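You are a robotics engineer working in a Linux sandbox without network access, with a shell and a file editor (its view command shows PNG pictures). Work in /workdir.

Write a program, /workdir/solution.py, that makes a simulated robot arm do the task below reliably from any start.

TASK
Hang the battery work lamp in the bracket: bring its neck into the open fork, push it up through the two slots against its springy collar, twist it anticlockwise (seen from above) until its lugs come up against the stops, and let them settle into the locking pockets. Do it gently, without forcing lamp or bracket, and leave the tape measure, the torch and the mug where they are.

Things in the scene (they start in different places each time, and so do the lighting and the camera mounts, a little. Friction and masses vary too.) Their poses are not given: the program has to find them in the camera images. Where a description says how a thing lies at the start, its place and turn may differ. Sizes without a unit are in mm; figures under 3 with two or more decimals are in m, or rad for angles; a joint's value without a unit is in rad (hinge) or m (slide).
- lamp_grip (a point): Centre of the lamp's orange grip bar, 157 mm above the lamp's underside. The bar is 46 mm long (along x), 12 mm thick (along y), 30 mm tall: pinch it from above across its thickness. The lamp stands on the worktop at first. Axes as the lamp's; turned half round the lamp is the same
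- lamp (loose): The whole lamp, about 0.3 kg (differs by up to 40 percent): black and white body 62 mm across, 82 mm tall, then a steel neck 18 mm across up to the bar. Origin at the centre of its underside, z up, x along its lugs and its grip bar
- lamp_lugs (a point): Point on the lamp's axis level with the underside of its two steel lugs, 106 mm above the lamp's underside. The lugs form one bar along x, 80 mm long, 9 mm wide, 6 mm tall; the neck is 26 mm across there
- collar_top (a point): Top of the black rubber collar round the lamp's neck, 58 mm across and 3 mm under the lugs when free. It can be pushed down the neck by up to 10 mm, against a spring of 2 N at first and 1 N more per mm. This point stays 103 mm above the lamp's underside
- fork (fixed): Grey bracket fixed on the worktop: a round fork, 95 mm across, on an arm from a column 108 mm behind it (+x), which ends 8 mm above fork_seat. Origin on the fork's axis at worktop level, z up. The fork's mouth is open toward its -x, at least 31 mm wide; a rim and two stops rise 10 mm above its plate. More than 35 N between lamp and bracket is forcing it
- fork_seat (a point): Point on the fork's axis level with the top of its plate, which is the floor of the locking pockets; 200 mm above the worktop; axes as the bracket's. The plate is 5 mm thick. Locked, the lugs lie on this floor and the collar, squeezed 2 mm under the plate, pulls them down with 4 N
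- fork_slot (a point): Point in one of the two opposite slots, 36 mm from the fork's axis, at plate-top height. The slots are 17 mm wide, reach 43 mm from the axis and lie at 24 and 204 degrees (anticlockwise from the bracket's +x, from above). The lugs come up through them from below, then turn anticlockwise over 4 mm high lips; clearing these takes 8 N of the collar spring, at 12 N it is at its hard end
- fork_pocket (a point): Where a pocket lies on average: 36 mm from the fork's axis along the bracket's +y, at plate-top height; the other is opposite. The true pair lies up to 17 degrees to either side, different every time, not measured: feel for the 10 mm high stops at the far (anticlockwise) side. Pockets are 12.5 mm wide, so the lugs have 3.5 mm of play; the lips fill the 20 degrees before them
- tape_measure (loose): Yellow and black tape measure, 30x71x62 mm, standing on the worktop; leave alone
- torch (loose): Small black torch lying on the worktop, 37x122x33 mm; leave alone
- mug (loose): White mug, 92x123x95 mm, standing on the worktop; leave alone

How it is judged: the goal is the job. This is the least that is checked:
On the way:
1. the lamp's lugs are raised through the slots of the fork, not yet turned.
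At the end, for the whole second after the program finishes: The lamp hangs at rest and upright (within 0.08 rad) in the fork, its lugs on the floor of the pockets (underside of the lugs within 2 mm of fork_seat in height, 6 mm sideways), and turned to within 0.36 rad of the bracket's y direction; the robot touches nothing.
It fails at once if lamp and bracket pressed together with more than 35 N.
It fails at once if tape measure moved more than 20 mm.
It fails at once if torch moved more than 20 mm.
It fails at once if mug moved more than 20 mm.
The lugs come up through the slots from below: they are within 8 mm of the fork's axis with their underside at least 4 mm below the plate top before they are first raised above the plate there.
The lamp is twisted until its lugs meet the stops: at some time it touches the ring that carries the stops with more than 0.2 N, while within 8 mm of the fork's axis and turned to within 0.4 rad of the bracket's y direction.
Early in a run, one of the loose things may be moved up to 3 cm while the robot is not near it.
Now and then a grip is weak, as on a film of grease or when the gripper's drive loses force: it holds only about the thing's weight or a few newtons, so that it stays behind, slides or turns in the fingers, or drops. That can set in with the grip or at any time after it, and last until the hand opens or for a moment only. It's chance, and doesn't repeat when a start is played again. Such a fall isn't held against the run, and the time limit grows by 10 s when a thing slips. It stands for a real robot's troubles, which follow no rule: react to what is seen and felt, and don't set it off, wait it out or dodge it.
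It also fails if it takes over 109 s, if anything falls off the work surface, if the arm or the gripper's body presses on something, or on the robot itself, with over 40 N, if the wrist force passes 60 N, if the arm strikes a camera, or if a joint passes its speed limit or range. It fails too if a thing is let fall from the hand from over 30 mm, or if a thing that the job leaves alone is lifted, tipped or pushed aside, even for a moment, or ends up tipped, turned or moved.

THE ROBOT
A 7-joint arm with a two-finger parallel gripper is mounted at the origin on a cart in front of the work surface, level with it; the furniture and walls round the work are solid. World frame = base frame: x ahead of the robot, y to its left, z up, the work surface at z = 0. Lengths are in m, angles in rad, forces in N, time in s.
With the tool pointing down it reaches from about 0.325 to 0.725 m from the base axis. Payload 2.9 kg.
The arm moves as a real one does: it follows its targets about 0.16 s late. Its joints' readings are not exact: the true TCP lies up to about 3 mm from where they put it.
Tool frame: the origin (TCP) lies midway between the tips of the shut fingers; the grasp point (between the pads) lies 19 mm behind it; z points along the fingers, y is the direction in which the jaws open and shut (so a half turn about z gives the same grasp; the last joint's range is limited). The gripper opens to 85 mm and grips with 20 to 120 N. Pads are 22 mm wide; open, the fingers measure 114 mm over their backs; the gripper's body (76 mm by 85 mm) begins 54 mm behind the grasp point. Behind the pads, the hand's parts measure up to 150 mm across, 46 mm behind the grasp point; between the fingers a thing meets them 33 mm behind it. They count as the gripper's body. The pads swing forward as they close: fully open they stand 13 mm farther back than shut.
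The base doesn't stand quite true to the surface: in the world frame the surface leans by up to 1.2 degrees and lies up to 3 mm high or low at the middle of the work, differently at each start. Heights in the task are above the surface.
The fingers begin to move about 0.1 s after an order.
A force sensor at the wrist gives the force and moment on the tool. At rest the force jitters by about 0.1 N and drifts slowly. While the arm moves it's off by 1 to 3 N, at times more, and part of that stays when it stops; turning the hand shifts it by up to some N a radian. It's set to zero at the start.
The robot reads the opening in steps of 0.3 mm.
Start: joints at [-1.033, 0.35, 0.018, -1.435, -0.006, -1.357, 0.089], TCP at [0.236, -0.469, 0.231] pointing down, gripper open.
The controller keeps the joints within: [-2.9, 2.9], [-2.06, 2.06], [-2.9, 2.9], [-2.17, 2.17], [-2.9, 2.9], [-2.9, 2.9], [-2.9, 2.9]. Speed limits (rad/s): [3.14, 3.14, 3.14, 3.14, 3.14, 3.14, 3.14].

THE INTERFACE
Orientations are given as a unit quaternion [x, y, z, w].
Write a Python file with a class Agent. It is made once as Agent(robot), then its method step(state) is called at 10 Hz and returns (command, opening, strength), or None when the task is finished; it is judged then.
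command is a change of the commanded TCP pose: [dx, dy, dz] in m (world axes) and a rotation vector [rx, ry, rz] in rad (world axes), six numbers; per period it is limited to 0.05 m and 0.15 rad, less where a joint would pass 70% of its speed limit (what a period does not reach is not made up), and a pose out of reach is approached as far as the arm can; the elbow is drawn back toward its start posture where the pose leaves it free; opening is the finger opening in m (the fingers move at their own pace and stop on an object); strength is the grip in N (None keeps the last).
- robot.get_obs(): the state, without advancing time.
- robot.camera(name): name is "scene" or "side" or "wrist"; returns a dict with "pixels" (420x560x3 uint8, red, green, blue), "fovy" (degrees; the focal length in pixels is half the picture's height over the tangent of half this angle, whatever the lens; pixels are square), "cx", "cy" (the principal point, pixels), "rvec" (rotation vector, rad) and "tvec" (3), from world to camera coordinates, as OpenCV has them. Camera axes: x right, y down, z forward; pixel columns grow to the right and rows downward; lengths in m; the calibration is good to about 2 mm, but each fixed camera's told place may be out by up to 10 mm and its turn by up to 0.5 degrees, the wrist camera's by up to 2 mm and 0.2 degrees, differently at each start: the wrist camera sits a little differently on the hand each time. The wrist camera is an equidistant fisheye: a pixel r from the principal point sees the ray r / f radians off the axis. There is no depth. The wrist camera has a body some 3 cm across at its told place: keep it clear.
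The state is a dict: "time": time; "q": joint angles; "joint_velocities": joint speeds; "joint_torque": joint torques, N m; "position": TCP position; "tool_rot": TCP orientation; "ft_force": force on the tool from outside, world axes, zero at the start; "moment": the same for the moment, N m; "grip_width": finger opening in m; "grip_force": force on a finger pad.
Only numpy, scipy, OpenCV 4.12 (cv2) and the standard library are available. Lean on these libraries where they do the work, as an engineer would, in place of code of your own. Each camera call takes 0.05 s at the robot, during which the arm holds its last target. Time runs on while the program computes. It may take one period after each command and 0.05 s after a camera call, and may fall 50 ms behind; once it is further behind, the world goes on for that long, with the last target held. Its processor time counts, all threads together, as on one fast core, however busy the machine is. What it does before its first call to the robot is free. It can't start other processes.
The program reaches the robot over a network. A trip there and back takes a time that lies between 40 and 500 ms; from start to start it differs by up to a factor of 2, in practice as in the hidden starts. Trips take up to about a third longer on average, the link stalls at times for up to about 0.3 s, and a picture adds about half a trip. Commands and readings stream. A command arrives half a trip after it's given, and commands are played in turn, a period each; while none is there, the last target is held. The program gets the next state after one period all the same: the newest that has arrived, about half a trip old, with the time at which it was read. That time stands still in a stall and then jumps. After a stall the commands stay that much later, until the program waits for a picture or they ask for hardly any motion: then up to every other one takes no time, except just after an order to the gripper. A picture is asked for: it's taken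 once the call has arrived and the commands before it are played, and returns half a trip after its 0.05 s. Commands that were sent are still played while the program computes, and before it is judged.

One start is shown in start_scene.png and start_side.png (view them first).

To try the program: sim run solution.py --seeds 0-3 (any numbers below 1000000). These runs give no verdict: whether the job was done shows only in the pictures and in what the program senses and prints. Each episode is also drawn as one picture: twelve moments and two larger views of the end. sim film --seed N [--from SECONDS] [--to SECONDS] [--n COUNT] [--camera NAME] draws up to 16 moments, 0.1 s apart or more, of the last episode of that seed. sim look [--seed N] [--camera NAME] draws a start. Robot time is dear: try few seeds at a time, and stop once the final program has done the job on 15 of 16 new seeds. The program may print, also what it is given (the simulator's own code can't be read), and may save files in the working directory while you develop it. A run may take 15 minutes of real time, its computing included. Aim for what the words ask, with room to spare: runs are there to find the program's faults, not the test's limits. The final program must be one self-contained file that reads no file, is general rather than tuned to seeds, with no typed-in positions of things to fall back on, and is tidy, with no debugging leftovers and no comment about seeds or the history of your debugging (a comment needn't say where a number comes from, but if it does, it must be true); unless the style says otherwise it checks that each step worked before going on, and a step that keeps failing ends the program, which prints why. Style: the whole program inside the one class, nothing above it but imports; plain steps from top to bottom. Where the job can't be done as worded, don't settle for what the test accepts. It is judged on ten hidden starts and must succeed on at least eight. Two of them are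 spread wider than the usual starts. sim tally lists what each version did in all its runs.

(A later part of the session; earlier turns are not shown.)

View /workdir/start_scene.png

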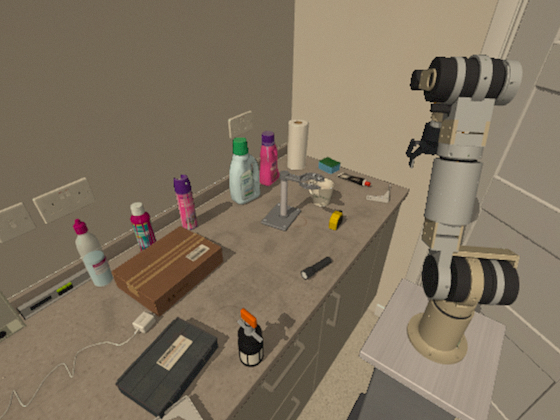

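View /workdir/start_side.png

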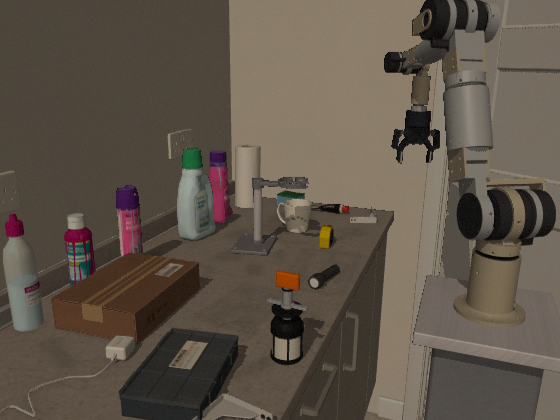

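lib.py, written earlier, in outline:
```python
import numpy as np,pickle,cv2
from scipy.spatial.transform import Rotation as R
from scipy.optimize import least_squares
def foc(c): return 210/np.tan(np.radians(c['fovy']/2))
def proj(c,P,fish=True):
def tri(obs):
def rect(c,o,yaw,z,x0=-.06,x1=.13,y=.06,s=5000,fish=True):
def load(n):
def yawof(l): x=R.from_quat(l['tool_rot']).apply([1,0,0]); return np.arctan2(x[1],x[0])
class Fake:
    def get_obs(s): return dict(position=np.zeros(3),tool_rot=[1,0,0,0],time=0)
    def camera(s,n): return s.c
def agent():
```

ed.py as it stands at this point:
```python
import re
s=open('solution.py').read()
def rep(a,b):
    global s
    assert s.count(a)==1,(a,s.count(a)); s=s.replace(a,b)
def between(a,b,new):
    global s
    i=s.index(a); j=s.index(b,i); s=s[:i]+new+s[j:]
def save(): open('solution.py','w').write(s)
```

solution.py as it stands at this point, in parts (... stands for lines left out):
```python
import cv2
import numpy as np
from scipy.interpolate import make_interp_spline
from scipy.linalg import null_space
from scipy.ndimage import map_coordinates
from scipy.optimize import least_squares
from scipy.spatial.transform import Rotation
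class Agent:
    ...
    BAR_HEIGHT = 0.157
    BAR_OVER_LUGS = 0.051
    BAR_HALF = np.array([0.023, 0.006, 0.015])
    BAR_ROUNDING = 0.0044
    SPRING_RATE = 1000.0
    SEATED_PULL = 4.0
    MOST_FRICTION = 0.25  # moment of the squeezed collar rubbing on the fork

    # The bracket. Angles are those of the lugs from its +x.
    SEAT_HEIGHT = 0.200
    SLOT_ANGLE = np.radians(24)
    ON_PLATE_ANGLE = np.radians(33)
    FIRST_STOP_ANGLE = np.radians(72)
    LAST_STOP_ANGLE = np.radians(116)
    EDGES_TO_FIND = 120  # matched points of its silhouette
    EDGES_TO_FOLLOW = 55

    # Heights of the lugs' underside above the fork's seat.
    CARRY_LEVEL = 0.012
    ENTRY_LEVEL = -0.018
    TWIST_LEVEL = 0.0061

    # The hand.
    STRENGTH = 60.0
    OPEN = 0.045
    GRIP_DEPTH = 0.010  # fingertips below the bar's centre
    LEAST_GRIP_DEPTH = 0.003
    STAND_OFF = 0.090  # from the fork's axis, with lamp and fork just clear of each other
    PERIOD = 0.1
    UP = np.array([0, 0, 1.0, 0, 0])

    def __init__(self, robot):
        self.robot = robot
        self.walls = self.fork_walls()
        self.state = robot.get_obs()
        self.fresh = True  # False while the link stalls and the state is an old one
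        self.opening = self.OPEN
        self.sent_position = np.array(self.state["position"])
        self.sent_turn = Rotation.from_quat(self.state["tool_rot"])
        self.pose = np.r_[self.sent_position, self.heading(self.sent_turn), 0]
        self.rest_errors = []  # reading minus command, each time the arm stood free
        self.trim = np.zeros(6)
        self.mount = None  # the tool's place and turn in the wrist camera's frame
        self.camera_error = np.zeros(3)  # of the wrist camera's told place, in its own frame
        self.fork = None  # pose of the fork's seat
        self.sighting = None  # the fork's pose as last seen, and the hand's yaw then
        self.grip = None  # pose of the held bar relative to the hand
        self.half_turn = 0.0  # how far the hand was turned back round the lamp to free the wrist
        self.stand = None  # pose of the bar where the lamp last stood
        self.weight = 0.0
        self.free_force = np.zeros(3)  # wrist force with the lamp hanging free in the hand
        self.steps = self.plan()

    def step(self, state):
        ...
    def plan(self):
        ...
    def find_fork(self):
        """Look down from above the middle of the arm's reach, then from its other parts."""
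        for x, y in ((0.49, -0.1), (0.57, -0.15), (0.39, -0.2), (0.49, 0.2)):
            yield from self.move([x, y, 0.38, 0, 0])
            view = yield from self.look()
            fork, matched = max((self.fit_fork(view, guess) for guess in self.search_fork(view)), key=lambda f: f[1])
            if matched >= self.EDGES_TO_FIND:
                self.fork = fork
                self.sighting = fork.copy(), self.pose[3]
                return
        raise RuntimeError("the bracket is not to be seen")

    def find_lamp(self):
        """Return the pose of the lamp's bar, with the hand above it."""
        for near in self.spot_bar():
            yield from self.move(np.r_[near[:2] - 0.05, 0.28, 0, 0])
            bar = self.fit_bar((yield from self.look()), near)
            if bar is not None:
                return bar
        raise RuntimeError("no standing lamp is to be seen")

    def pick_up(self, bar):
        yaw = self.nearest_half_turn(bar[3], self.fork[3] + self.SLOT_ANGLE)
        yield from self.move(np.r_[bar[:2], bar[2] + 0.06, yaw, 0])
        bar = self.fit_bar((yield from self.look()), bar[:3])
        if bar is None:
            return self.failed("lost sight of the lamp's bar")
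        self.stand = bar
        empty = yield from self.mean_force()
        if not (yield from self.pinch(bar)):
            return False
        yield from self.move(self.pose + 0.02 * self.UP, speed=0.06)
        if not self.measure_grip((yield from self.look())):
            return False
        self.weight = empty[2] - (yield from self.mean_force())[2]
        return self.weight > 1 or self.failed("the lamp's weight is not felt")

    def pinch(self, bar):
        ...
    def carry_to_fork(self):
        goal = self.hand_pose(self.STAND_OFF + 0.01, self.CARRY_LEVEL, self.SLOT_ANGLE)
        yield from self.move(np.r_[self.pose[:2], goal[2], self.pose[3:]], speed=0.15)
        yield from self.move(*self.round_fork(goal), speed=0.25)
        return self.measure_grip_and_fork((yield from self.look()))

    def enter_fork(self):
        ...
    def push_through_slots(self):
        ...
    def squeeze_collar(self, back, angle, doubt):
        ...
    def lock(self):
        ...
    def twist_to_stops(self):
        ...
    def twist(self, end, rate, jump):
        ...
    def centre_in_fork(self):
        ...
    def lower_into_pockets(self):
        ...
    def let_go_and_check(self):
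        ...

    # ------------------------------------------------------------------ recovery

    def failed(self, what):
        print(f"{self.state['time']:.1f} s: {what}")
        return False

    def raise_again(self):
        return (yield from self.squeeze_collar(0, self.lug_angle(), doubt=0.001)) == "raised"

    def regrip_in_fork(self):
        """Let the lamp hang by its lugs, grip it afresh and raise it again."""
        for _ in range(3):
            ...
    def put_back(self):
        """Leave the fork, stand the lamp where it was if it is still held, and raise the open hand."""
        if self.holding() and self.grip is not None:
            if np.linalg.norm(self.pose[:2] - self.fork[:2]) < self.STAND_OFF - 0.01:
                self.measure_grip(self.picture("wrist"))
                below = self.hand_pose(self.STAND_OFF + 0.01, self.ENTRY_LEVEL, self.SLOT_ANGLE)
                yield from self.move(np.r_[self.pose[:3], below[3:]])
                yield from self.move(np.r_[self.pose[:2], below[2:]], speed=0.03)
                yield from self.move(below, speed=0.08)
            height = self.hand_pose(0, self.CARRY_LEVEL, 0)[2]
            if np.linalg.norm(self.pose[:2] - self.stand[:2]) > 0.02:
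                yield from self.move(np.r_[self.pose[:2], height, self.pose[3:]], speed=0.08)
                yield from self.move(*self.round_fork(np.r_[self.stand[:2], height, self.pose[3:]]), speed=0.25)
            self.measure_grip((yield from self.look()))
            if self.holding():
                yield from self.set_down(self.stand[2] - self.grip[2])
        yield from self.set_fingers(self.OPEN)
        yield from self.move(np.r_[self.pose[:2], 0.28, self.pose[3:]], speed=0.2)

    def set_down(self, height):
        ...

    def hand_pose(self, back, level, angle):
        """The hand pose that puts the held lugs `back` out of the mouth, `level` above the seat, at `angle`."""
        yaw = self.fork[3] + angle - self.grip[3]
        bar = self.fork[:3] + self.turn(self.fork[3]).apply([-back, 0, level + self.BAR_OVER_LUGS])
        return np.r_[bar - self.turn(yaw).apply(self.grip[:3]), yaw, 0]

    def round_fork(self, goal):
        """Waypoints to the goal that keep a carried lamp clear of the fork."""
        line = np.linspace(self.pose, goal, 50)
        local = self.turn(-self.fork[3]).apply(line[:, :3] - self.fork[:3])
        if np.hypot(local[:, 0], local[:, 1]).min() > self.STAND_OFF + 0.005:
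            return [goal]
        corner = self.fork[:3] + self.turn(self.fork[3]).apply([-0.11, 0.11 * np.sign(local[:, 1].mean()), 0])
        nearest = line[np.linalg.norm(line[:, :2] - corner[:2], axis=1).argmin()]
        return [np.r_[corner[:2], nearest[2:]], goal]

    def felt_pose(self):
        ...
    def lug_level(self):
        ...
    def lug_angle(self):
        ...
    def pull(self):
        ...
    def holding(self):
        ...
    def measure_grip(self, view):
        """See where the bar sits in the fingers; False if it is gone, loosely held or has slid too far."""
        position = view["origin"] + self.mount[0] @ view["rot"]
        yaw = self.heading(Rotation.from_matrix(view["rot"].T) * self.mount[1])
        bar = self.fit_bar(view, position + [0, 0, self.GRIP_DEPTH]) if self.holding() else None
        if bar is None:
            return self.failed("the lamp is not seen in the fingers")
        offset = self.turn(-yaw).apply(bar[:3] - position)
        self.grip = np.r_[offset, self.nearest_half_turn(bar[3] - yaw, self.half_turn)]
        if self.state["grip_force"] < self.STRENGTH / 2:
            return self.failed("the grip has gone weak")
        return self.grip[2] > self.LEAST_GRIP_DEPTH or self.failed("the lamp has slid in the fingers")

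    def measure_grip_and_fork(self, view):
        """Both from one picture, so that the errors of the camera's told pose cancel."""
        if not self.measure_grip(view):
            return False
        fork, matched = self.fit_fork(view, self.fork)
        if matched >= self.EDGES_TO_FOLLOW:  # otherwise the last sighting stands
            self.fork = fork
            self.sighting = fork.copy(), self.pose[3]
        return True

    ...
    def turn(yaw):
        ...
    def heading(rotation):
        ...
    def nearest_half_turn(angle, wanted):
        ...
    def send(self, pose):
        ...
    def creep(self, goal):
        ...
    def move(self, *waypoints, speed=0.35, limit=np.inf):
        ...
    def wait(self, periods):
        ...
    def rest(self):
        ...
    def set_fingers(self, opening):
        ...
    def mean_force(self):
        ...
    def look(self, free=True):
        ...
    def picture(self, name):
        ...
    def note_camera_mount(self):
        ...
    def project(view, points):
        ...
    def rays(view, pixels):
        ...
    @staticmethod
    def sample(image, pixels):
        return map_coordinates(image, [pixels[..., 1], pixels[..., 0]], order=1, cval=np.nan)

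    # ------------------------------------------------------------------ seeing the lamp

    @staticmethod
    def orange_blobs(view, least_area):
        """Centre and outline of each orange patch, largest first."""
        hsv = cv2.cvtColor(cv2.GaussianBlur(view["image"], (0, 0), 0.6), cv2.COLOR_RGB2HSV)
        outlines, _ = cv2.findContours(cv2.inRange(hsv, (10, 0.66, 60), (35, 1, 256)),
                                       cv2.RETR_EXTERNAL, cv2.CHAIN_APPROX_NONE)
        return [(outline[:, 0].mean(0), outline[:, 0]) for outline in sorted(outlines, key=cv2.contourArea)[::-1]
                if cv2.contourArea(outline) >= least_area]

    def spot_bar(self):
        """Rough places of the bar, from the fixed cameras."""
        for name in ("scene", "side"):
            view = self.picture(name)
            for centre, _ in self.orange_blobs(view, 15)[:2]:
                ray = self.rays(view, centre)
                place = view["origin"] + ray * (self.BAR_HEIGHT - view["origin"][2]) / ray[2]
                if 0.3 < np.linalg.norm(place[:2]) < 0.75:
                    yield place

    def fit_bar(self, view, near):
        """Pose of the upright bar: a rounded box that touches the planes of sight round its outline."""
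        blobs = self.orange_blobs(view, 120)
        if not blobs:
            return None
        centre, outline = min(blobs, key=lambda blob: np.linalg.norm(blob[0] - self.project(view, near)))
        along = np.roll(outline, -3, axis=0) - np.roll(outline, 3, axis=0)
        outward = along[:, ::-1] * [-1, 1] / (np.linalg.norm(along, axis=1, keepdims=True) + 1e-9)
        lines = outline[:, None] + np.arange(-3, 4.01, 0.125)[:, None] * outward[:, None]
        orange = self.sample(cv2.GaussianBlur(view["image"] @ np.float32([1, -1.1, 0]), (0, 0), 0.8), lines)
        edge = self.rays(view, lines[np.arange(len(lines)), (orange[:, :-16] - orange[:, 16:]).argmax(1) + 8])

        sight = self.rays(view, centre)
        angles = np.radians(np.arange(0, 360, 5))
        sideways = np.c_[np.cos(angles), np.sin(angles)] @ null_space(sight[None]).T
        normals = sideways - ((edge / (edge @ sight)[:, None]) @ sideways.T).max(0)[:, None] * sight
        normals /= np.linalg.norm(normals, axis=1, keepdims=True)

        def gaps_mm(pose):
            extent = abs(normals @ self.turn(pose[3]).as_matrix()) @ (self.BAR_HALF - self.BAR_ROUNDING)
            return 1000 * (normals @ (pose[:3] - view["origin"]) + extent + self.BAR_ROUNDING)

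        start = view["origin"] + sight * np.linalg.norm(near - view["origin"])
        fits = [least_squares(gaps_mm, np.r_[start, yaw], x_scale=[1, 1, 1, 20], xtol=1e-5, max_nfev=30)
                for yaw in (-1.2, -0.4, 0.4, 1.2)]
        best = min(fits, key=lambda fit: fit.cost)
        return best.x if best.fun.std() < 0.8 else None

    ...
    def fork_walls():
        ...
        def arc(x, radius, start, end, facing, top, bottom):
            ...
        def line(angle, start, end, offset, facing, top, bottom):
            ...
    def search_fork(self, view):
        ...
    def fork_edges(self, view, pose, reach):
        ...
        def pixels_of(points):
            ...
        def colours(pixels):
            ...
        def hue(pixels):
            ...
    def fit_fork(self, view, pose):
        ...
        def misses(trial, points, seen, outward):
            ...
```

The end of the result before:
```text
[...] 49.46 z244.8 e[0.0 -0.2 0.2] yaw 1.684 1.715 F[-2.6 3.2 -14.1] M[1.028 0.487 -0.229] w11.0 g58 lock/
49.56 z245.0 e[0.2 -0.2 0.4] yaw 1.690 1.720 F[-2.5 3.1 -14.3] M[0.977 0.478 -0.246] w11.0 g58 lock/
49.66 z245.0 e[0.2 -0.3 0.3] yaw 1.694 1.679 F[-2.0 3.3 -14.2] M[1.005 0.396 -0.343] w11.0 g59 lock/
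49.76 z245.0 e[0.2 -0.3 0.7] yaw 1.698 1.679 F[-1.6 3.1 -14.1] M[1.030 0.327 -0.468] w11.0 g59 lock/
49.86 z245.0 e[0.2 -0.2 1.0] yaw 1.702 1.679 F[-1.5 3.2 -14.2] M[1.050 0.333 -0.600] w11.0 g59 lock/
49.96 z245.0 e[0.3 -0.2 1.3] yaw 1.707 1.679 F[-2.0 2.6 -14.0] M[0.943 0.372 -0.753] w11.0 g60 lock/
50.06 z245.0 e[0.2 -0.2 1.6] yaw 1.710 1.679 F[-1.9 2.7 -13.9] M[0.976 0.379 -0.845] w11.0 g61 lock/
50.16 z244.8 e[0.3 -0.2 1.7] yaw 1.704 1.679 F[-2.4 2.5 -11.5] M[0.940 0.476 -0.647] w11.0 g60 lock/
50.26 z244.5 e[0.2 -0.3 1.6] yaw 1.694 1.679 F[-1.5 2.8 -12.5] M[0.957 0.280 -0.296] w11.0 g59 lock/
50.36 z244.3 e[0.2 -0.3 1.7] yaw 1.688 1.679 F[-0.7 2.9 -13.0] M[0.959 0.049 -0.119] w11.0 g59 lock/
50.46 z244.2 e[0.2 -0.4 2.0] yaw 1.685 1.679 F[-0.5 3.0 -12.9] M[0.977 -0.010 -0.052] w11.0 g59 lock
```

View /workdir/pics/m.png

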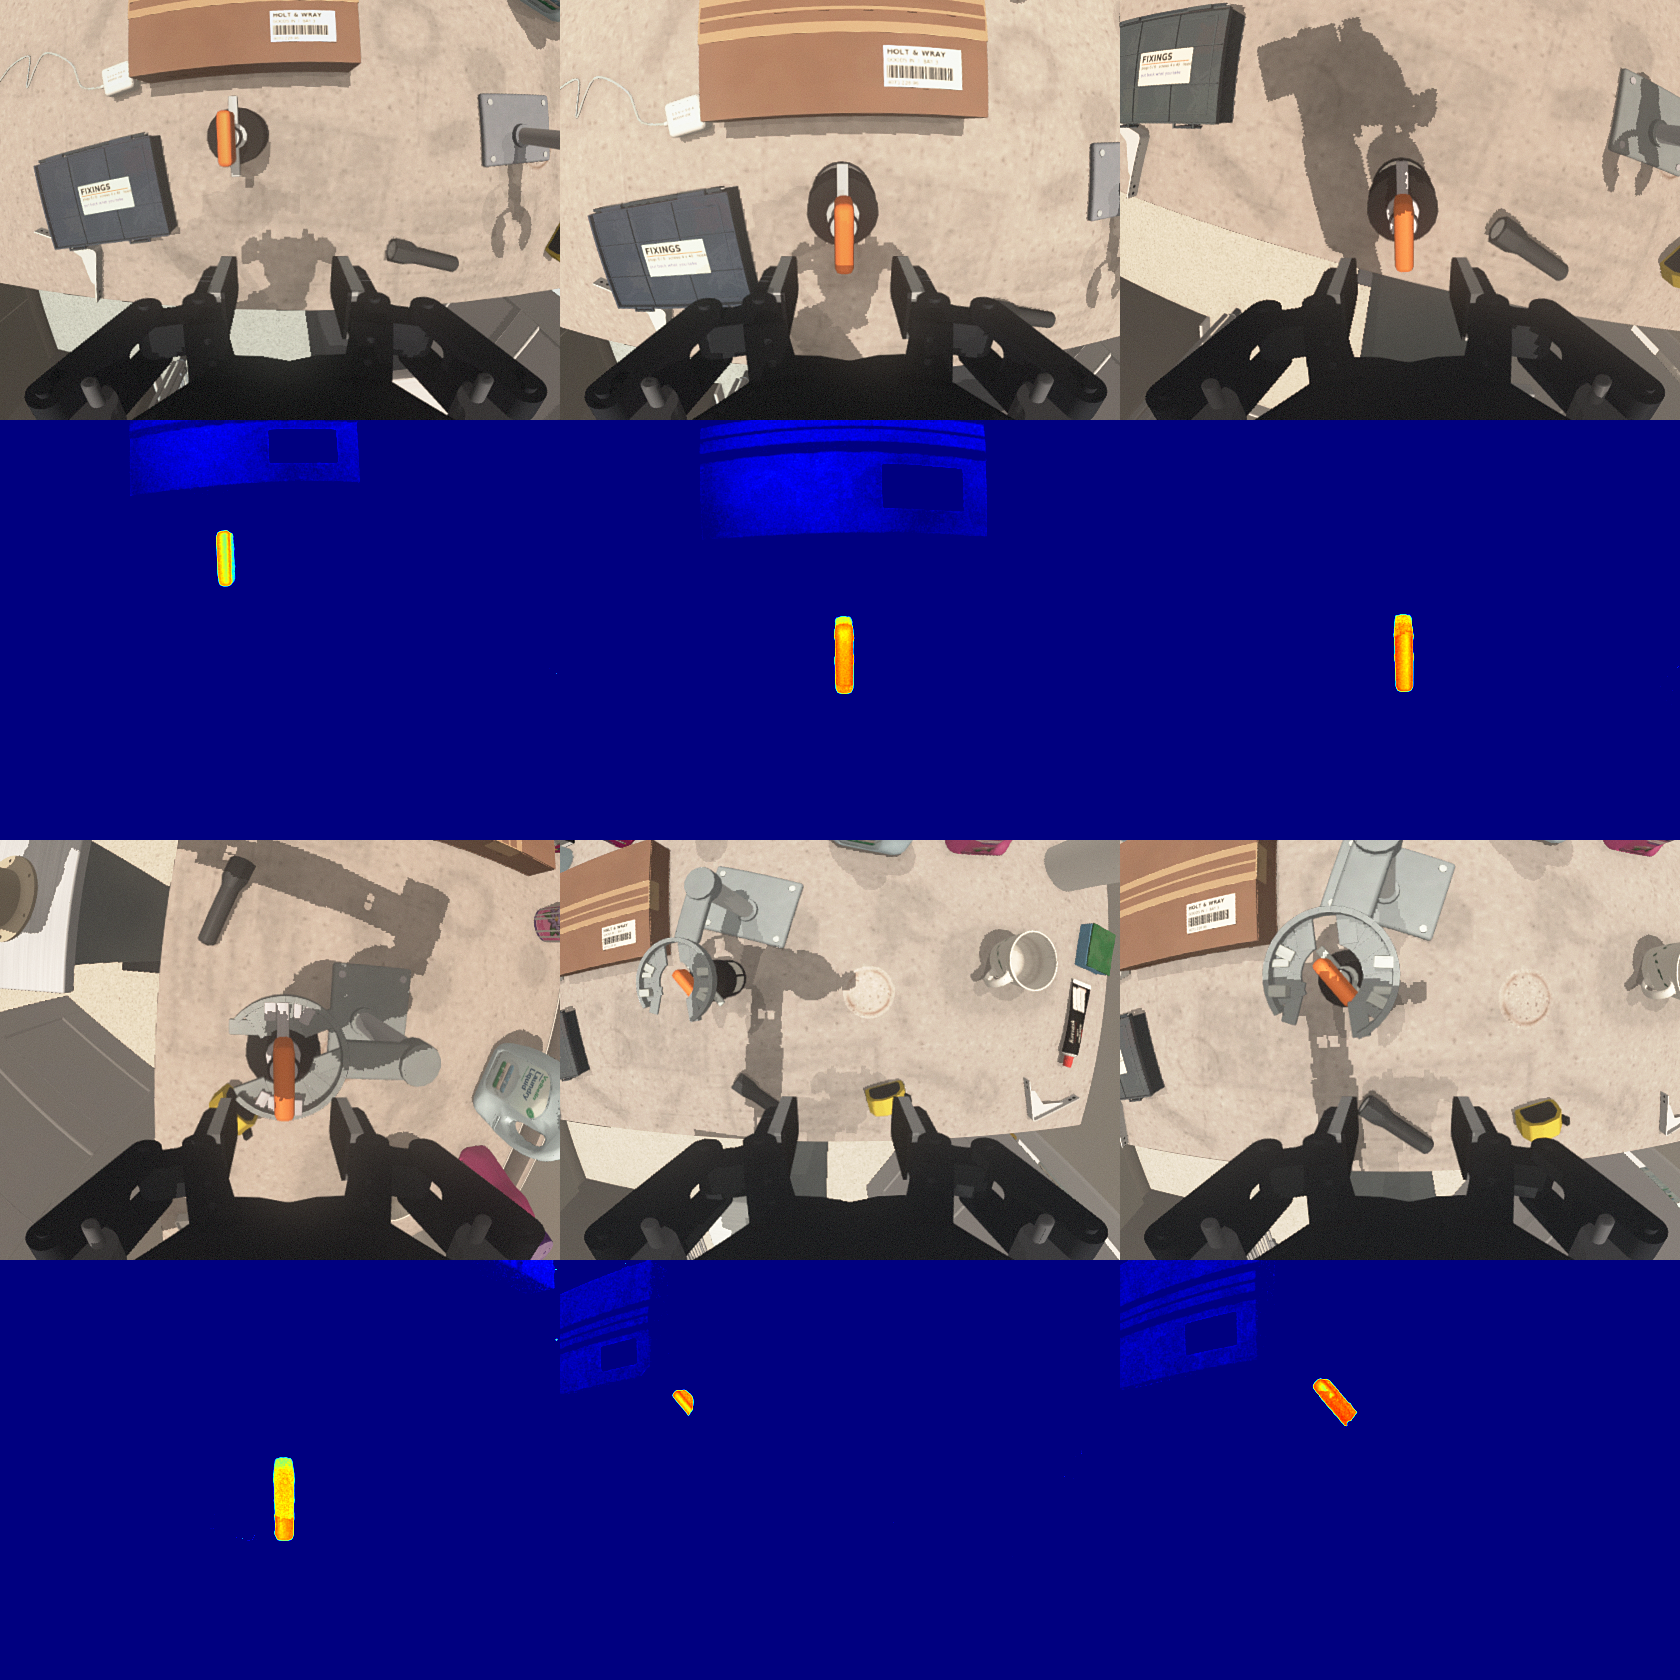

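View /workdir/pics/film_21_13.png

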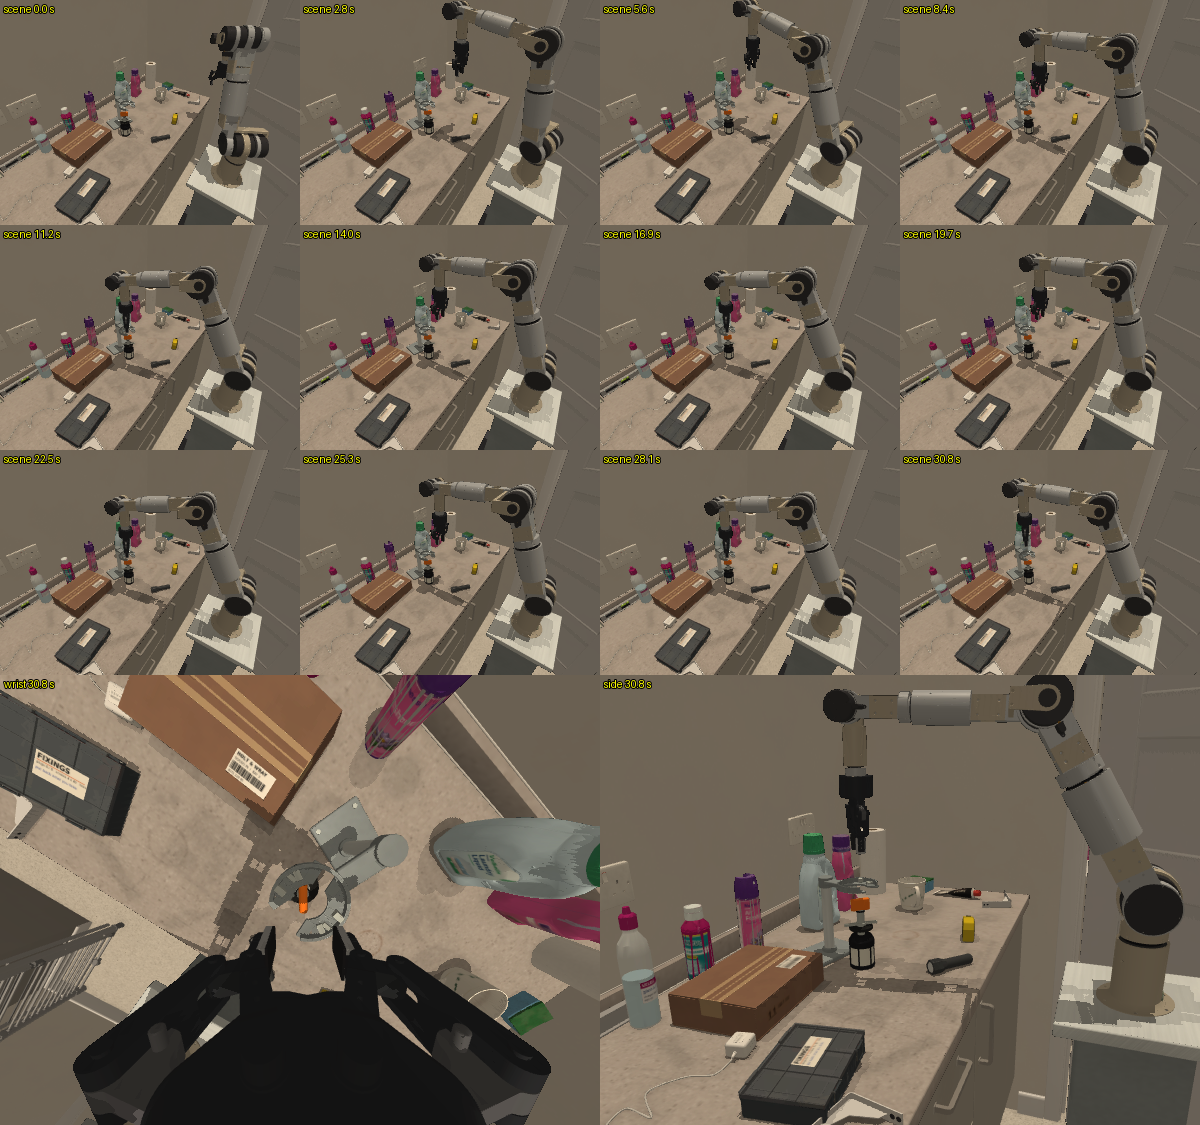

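```bash
cd /workdir; cat > a14.py <<'E'
from lib import *
import glob
a=agent(); acc={.01:[],.004:[]}; D=[]
for fn in sorted(glob.glob('d/r_*')):
    log,pics=load(fn[4:10]); L=[l for l in log if l['w'].endswith('/twist')]
    if not L: continue
    F=log[-1]['fork']; A=yawof(L[-1])+L[-1]['grip'][3]-.008; vs=[]
    for p in pics:
        if p[1]=='wrist' and any(k in p[0] for k in ('carry','enter')):
            v=view(a,p); f=a.fit_fork(v,F)[0]; vs.append((v,f))
            for z in acc:
                for k in (0,np.pi): acc[z].append(rect(p[2],f[:3],A+k,z,0.01,.05,.04,8000).astype('f4'))
    D.append((fn,A,vs))
pickle.dump(D,open('d/stops.pkl','wb'))
im=np.hstack([np.mean(acc[z],0) for z in acc]); cv2.imwrite('pics/m.png',np.clip((im-130)*3+60,0,255).astype('u1'))
E
python3 a14.py
```

View /workdir/pics/m.png

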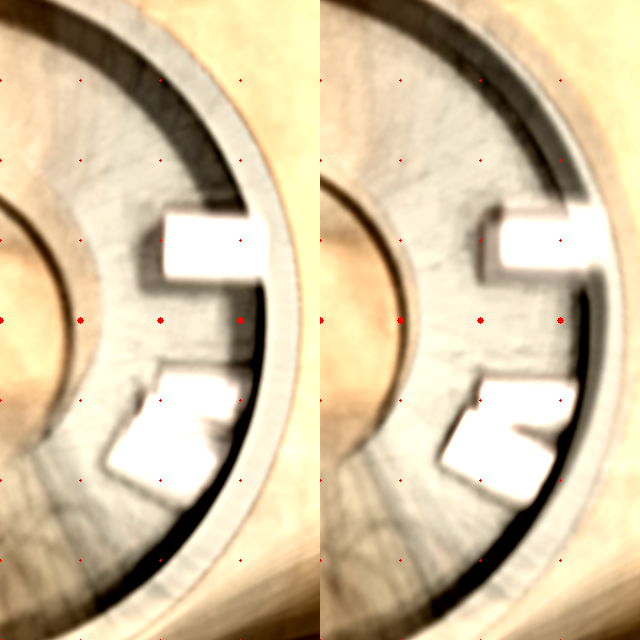

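```bash
cd /workdir; python3 - <<'E'
import ed
from ed import *
ed.s+='''
    def stop_evidence(self, view):
        """For each of STOP_ANGLES, how well the pale stops and lips are seen if the lugs meet the stops there."""
        # Edges of the pale blocks, with x along a lug that touches its stop: two ends in mm, and the pale side.
        edges = [((32, 5, 10), (41, 5, 10), 1), ((32, 13.2, 10), (41, 13.2, 10), -1),
                 ((31, -7.5, 4), (39, -7.5, 4), -1), ((26.5, -18.2, 4), (33.5, -22, 4), 1)]
        points = np.vstack([np.linspace(start, end, 6) for start, end, _ in edges]) / 1000
        to_pale = np.repeat([[0, 0.0012 * side, 0] for _, _, side in edges], 6, axis=0)
        yaws = self.fork[3] + np.r_[self.STOP_ANGLES, self.STOP_ANGLES + np.pi]
        turns = Rotation.from_rotvec(np.outer(yaws, [0, 0, 1])).as_matrix().transpose(0, 2, 1)
        light = np.log(cv2.GaussianBlur(view["image"].mean(2), (0, 0), 1) + 8)
        pale, grey = (self.sample(light, self.project(view, (points + shift) @ turns + self.fork[:3]))
                      for shift in (to_pale, -to_pale))
        contrast = np.nan_to_num(np.tanh((pale - grey) / 0.12))
        return contrast.reshape(2, len(self.STOP_ANGLES), -1).mean(axis=(0, 2))
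'''
rep('''    EDGES_TO_FIND =''','''    STOP_ANGLES = np.radians(np.arange(73, 113, 0.5))
    EDGES_TO_FIND =''')
rep('''            self.sighting = fork.copy(), self.pose[3]
        return True''','''            self.sighting = fork.copy(), self.pose[3]
            self.stop_scores.append(self.stop_evidence(view))
        return True''')
rep('''        self.grip = None  #''','''        self.stop_scores = []  # one row over STOP_ANGLES for each close view of the fork
        self.grip = None  #''')
rep('''position = view["origin"] + self.mount[0] @ view["rot"]''','''position = view["origin"] + (self.mount[0] + self.camera_error) @ view["rot"]''')
# orange
rep('def orange_blobs(view, least_area):','def orange_blobs(view, saturation, least_area):')
rep('(10, 0.66, 60)','(10, saturation, 60)')
rep('''            for centre, _ in self.orange_blobs(view, 15)[:2]:''','''            for centre, _ in (self.orange_blobs(view, 0.7, 15) or self.orange_blobs(view, 0.6, 10))[:2]:''')
between('    def fit_bar(self','        along = np.roll','''    def fit_bar(self, view, near):
        """Pose of the upright bar, or None. Glare pales the orange, so several thresholds are tried."""
        aim = self.project(view, near)
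        fits = []
        for saturation in (0.48, 0.55, 0.62, 0.69):
            blobs = self.orange_blobs(view, saturation, 120)
            if blobs:
                fits.append(self.fit_box(view, *min(blobs, key=lambda blob: np.linalg.norm(blob[0] - aim)), near))
                if fits[-1][0] < 0.25:
                    break
        misfit, pose = min(fits, key=lambda fit: fit[0], default=(np.inf, None))
        return pose if misfit < 0.6 else None

    def fit_box(self, view, centre, outline, near):
        """Misfit in mm and pose of the bar as a rounded box that touches the planes of sight round an outline."""
''')
rep('''        return best.x if best.fun.std() < 0.8 else None''','''        return (best.fun.std() if np.linalg.norm(best.x[:3] - near) < 0.1 else np.inf), best.x''')
between('    def find_lamp(self):','    def pick_up','''    def find_lamp(self):
        """Return the pose of the lamp's bar, once the lamp stands where the hand can come down on it."""
        for _ in range(3):
            for near in self.spot_bar():
                bar = None
                if self.from_fork(near) > 0.06:
                    bar = yield from self.look_down_at(near)
                if self.from_fork(near) < 0.16 and not self.room_above(bar):
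                    near = yield from self.pull_clear(near if bar is None else bar[:3])
                    bar = yield from self.look_down_at(near)
                if self.room_above(bar):
                    return bar
            yield from self.move(np.r_[self.pose[:2], 0.38, self.pose[3:]])
        raise RuntimeError("the lamp is not seen standing where it can be picked up")

    def look_down_at(self, near):
        yield from self.move(np.r_[near[:2] + [-0.05, 0.04], self.TRAVEL_HEIGHT, 0, 0])
        bar = self.fit_bar((yield from self.look()), near)
        return bar if bar is not None and abs(bar[2] - self.BAR_HEIGHT) < 0.025 else None

''')
rep('''        yaw = self.nearest_half_turn(bar[3], self.fork[3] + self.SLOT_ANGLE)
        yield from self.move(np.r_[bar[:2], bar[2] + 0.06''','''        yaw = self.nearest_half_turn(bar[3], self.fork[3] + self.SLOT_ANGLE)
        yield from self.move(np.r_[bar[:2], bar[2] + 0.06''')
rep('''        goal = self.hand_pose(self.STAND_OFF + 0.01, self.CARRY_LEVEL, self.SLOT_ANGLE)
''','''        goal = self.hand_pose(self.STAND_OFF + 0.01, self.CARRY_LEVEL, self.SLOT_ANGLE)
        if self.from_fork(self.pose) < self.STAND_OFF + 0.005:
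            yield from self.move(np.r_[self.clear_of_fork(self.pose), self.pose[2:]], speed=0.08)
''')
rep('''if np.linalg.norm(self.pose[:2] - self.fork[:2]) < self.STAND_OFF - 0.01:
''','''if self.from_fork(self.pose) < self.STAND_OFF - 0.01 and self.lug_level() > 2 * self.ENTRY_LEVEL:
''')
rep('''                yield from self.move(*self.round_fork(np.r_[self.stand[:2], height, self.pose[3:]]), speed=0.25)''','''                above = np.r_[self.clear_of_fork(self.stand), height, self.pose[3:]]
                yield from self.move(*self.round_fork(above), speed=0.25)''')
rep('''self.pose[:2], 0.28, self''','''self.pose[:2], self.TRAVEL_HEIGHT, self''')
rep('''    PERIOD = 0.1
''','''    TRAVEL_HEIGHT = 0.28
    SLANT = np.radians(52)  # the hand's pitch for reaching under the fork
    PERIOD = 0.1
''')
rep('''    def raise_again(self):''','''    def pull_clear(self, near):
        """Take a lamp that stands under the fork by its body, with the hand slanted, and stand it in the open.
        Return where its bar should then be."""
        yaw = self.side_approach(near)
        out = np.r_[np.cos(yaw), np.sin(yaw), 0, 0, 0]
        forward = -np.sin(self.SLANT) * out - np.cos(self.SLANT) * self.UP
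        beside = np.r_[near[:2], 0.17, yaw, self.SLANT] + 0.14 * out
        above = np.r_[beside[:2], self.TRAVEL_HEIGHT, yaw, self.SLANT / 2]
        self.opening = 0.085
        yield from self.move(above, beside)
        bar = self.fit_bar((yield from self.look()), near)
        if bar is not None:
            near = bar[:3]
            body = np.r_[bar[:2], bar[2] - self.BAR_HEIGHT + 0.068, yaw, self.SLANT] + 0.009 * forward
            yield from self.move(body - 0.06 * forward, speed=0.2)
            yield from self.rest()
            if (yield from self.move(body, speed=0.06, limit=8)):
                yield from self.rest()
                yield from self.set_fingers(0)
                shift = max(0.14 - (bar - self.fork)[:2] @ out[:2], 0.04) * out
                yield from self.move(body + 0.008 * self.UP)
                yield from self.move(self.pose + shift, speed=0.12, limit=12)
                yield from self.set_down(body[2])
                near = near + np.r_[(self.pose - body)[:2], 0]
                yield from self.set_fingers(0.085)
            yield from self.move(self.pose - 0.06 * forward + 0.03 * out, speed=0.15)
        yield from self.move(np.r_[self.pose[:2], above[2:]])
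        return near

    def side_approach(self, lamp):
        """Heading from the lamp to a slanted hand: near the fork's mouth, with the wrist well out from the base."""
        reach, wrist_back, least_wrist_reach = np.linalg.norm(lamp[:2]), 0.3, 0.43
        cosine = (least_wrist_reach ** 2 - reach ** 2 - wrist_back ** 2) / (2 * reach * wrist_back)
        return np.arctan2(lamp[1], lamp[0]) + np.arccos(np.clip(cosine, -0.75, 0))

    def raise_again(self):''')
rep('''    def round_fork(self''','''    def from_fork(self, place):
        return np.linalg.norm(place[:2] - self.fork[:2])

    def clear_of_fork(self, place):
        """The nearest x, y to the place at which the lamp can go up or down past the fork."""
        return self.fork[:2] + (place[:2] - self.fork[:2]) * max(1, (self.STAND_OFF + 0.01) / self.from_fork(place))

    def room_above(self, bar):
        """Whether the hand can come down on this bar without meeting the bracket."""
        if bar is None:
            return False
        walls = self.turn(self.fork[3]).apply(self.walls[0]) + self.fork[:3]
        along, across, _ = abs(self.turn(-bar[3]).apply(walls - bar[:3])).T
        return not np.any((along < 0.03) & (across < 0.08))

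    def round_fork(self''')
save()
E
cat > a15.py <<'E'
from lib import *
import glob,time
a=agent()
for fn,A,vs in pickle.load(open('d/stops.pkl','rb')):
    log,pics=load(fn[4:10]); v=view(a,[p for p in pics if 'push' in p[0]][0]); vs.append((v,a.fit_fork(v,vs[0][1])[0])); S=[]
    for v,f in vs: a.fork=f; S.append(a.stop_evidence(v))
    m=np.mean(S,0); b=a.STOP_ANGLES[m.argmax()]
    print(fn,'felt %.1f seen %.1f score %.2f second %.2f'%(np.degrees(A-f[3]),np.degrees(b),m.max(),m[abs(a.STOP_ANGLES-b)>.09].max()),[(float(np.degrees(a.STOP_ANGLES[s.argmax()]).round(1)),float(s.max().round(2))) for s in S])
old=a.fit_box; rec=[]
def fb(*x): r=old(*x); rec.append(round(float(r[0]),2)); return r
a.fit_box=fb
for fn in sorted(glob.glob('d/r_*')):
    log,pics=load(fn[4:10]); out=[]
    for p in pics[:14]:
        if p[1]=='wrist' and p[0] and 'find_fork' not in p[0]:
            rec.clear(); P=p[3]['position']; h=p[3]['grip_width']<.02
            b=a.fit_bar(view(a,p),P if h else P+[.05,.05,-.12] if 'find_lamp' in p[0] else P-[0,0,.05])
            out.append('%s%s'%(None if b is None else '%.1f'%((b[2]-h*P[2])*1e3),list(rec)))
        elif p[1]=='scene': out.append(str([[int(cv2.contourArea(o)) for c,o in a.orange_blobs(view(a,p),s,10)] for s in (.7,.6)]))
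    print(fn[4:10],*out)
E
python3 a15.py
```

```text
d/r_113748.pkl felt 105.6 seen 103.5 score 0.77 second 0.13 [(103.5, 0.8600000143051147), (103.5, 0.8399999737739563), (105.5, 0.7699999809265137)]
d/r_420130.pkl felt 106.6 seen 106.0 score 0.98 second 0.26 [(106.0, 0.9900000095367432), (106.0, 0.9900000095367432), (106.0, 0.9700000286102295)]
d/r_432969.pkl felt 80.5 seen 79.0 score 0.90 second 0.21 [(79.0, 0.9700000286102295), (79.0, 0.9700000286102295), (79.5, 0.7599999904632568)]
d/r_453706.pkl felt 98.7 seen 99.0 score 0.89 second 0.21 [(99.0, 0.9599999785423279), (99.0, 0.9599999785423279), (99.5, 0.7799999713897705)]
d/r_459753.pkl felt 89.8 seen 88.5 score 0.88 second 0.14 [(88.5, 0.9700000286102295), (88.5, 0.9700000286102295), (89.0, 0.7200000286102295)]
d/r_761426.pkl felt 88.9 seen 88.0 score 0.82 second 0.03 [(87.5, 0.9300000071525574), (87.5, 0.9100000262260437), (89.5, 0.7099999785423279)]
d/r_763054.pkl felt 91.0 seen 93.0 score 0.90 second 0.05 [(93.0, 0.9599999785423279), (93.0, 0.9700000286102295), (94.0, 0.8199999928474426)]
d/r_771568.pkl felt 88.3 seen 89.5 score 0.71 second 0.18 [(89.0, 0.8700000047683716), (89.0, 0.8500000238418579), (90.0, 0.4300000071525574)]
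d/r_879815.pkl felt 82.8 seen 82.5 score 0.83 second 0.15 [(82.5, 0.8500000238418579), (82.5, 0.8600000143051147), (82.5, 0.7900000214576721)]
d/r_883402.pkl felt 94.5 seen 95.5 score 0.93 second 0.19 [(95.5, 0.9700000286102295), (95.5, 0.9700000286102295), (96.0, 0.8500000238418579)]
d/r_939473.pkl felt 100.7 seen 105.5 score 0.80 second 0.12 [(105.0, 0.9300000071525574), (105.0, 0.9300000071525574), (105.5, 0.5799999833106995)]
d/r_979446.pkl felt 87.0 seen 87.0 score 0.71 second 0.14 [(87.0, 0.8100000023841858), (87.0, 0.8100000023841858), (87.5, 0.5299999713897705)]
113748 [[67], [77]] 158.6[0.2] 160.8[0.14] 11.3[0.1] 11.8[0.11] 11.0[0.12] 11.3[0.11] 11.6[0.11] 11.1[0.11] 249.9[0.1]
420130 [[157], [162]] 146.8[0.17] 148.1[0.09] 11.4[0.11] 10.9[0.1] 10.6[0.12] 10.8[0.08] 10.8[0.1] 10.8[0.09] 244.7[0.15]
432969 [[127], [147]] 157.3[0.19] 158.9[0.13] 11.5[0.09] 11.2[0.09] 10.8[0.09] 11.1[0.08] 11.2[0.09] 11.2[0.09] 251.1[0.12]
453706 [[111], [118]] 156.0[0.19] 156.7[0.11] 11.8[0.1] 11.4[0.12] 11.2[0.11] 11.5[0.13] 11.6[0.11] 11.5[0.14] 248.2[0.1]
459753 [[71], [88, 15]] 150.8[0.14] 151.6[0.11] 12.0[0.09] 11.5[0.1] 11.4[0.1] 11.6[0.09] 11.9[0.09] 12.1[0.09] 249.8[0.12]
563967 [[95], [109]] 149.7[0.14] 150.4[0.11] [[108], [122]] 148.4[0.29, 0.28, 0.52] 150.5[0.12] [[108], [124]] 150.7[0.19] 150.3[0.09] [[110], [125]] 150.4[0.17]
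723513 [[95], [103]] 152.6[0.18] 156.6[0.13] -9.4[0.1] -9.9[0.11] [[98], [109]] 152.0[0.17] 156.7[0.1] 10.2[0.11]
761426 [[102], [120]] 155.2[0.15] 155.4[0.13] 10.9[0.1] 11.3[0.09] 10.9[0.11] 11.3[0.12] 10.9[0.09] 11.0[0.08] 248.8[0.1]
763054 [[115], [131]] 152.1[0.14] 153.7[0.11] 12.1[0.1] 12.2[0.09] 11.4[0.1] 11.8[0.11] 11.7[0.12] 11.5[0.1] 250.0[0.07]
771568 [[60], [70]] 155.8[0.14] 154.5[0.13] 10.7[0.12] 10.3[0.11] 10.4[0.11] 10.3[0.09] 10.2[0.13] 10.4[0.11] 249.1[0.09]
879815 [[159], [177]] 154.3[0.12] 154.1[0.09] 11.6[0.12] 11.2[0.1] 10.7[0.12] 11.3[0.12] 11.4[0.12] 11.1[0.11] 251.4[0.11]
883402 [[42], [51]] 157.7[0.17] 157.7[0.08] 11.9[0.11] 11.7[0.11] 11.5[0.12] 11.6[0.12] 11.9[0.14] 11.4[0.12] 254.3[0.12]
939473 [[163], [174]] 161.3[0.19] 162.0[0.11] 11.5[0.11] 11.3[0.11] 10.8[0.12] 11.2[0.12] 11.2[0.12] 252.4[0.1] 9.7[0.09] 9.6[0.1] 252.3[0.08]
957616 [[70], [76]] 143.3[0.6, 0.59, 0.61, 0.45] None[1.41, 1.41, 1.41, 1.61] [[68], [78]] 144.2[0.59, 0.63, 0.57, 0.52] None[1.36, 1.35, 1.39, inf] [[69], [78]] 143.5[0.58, 0.58, 0.57, 0.46] None[1.4, 1.41, 1.41, 1.42] [[68], [80]] 145.8[0.46, 0.47, 0.43, 0.5]
979446 [[100], [109]] 151.0[0.23] 153.6[0.11] 11.3[0.1] 11.6[0.11] 11.5[0.11] 11.3[0.13] 11.6[0.12] 11.3[0.12] 249.5[0.12]
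```

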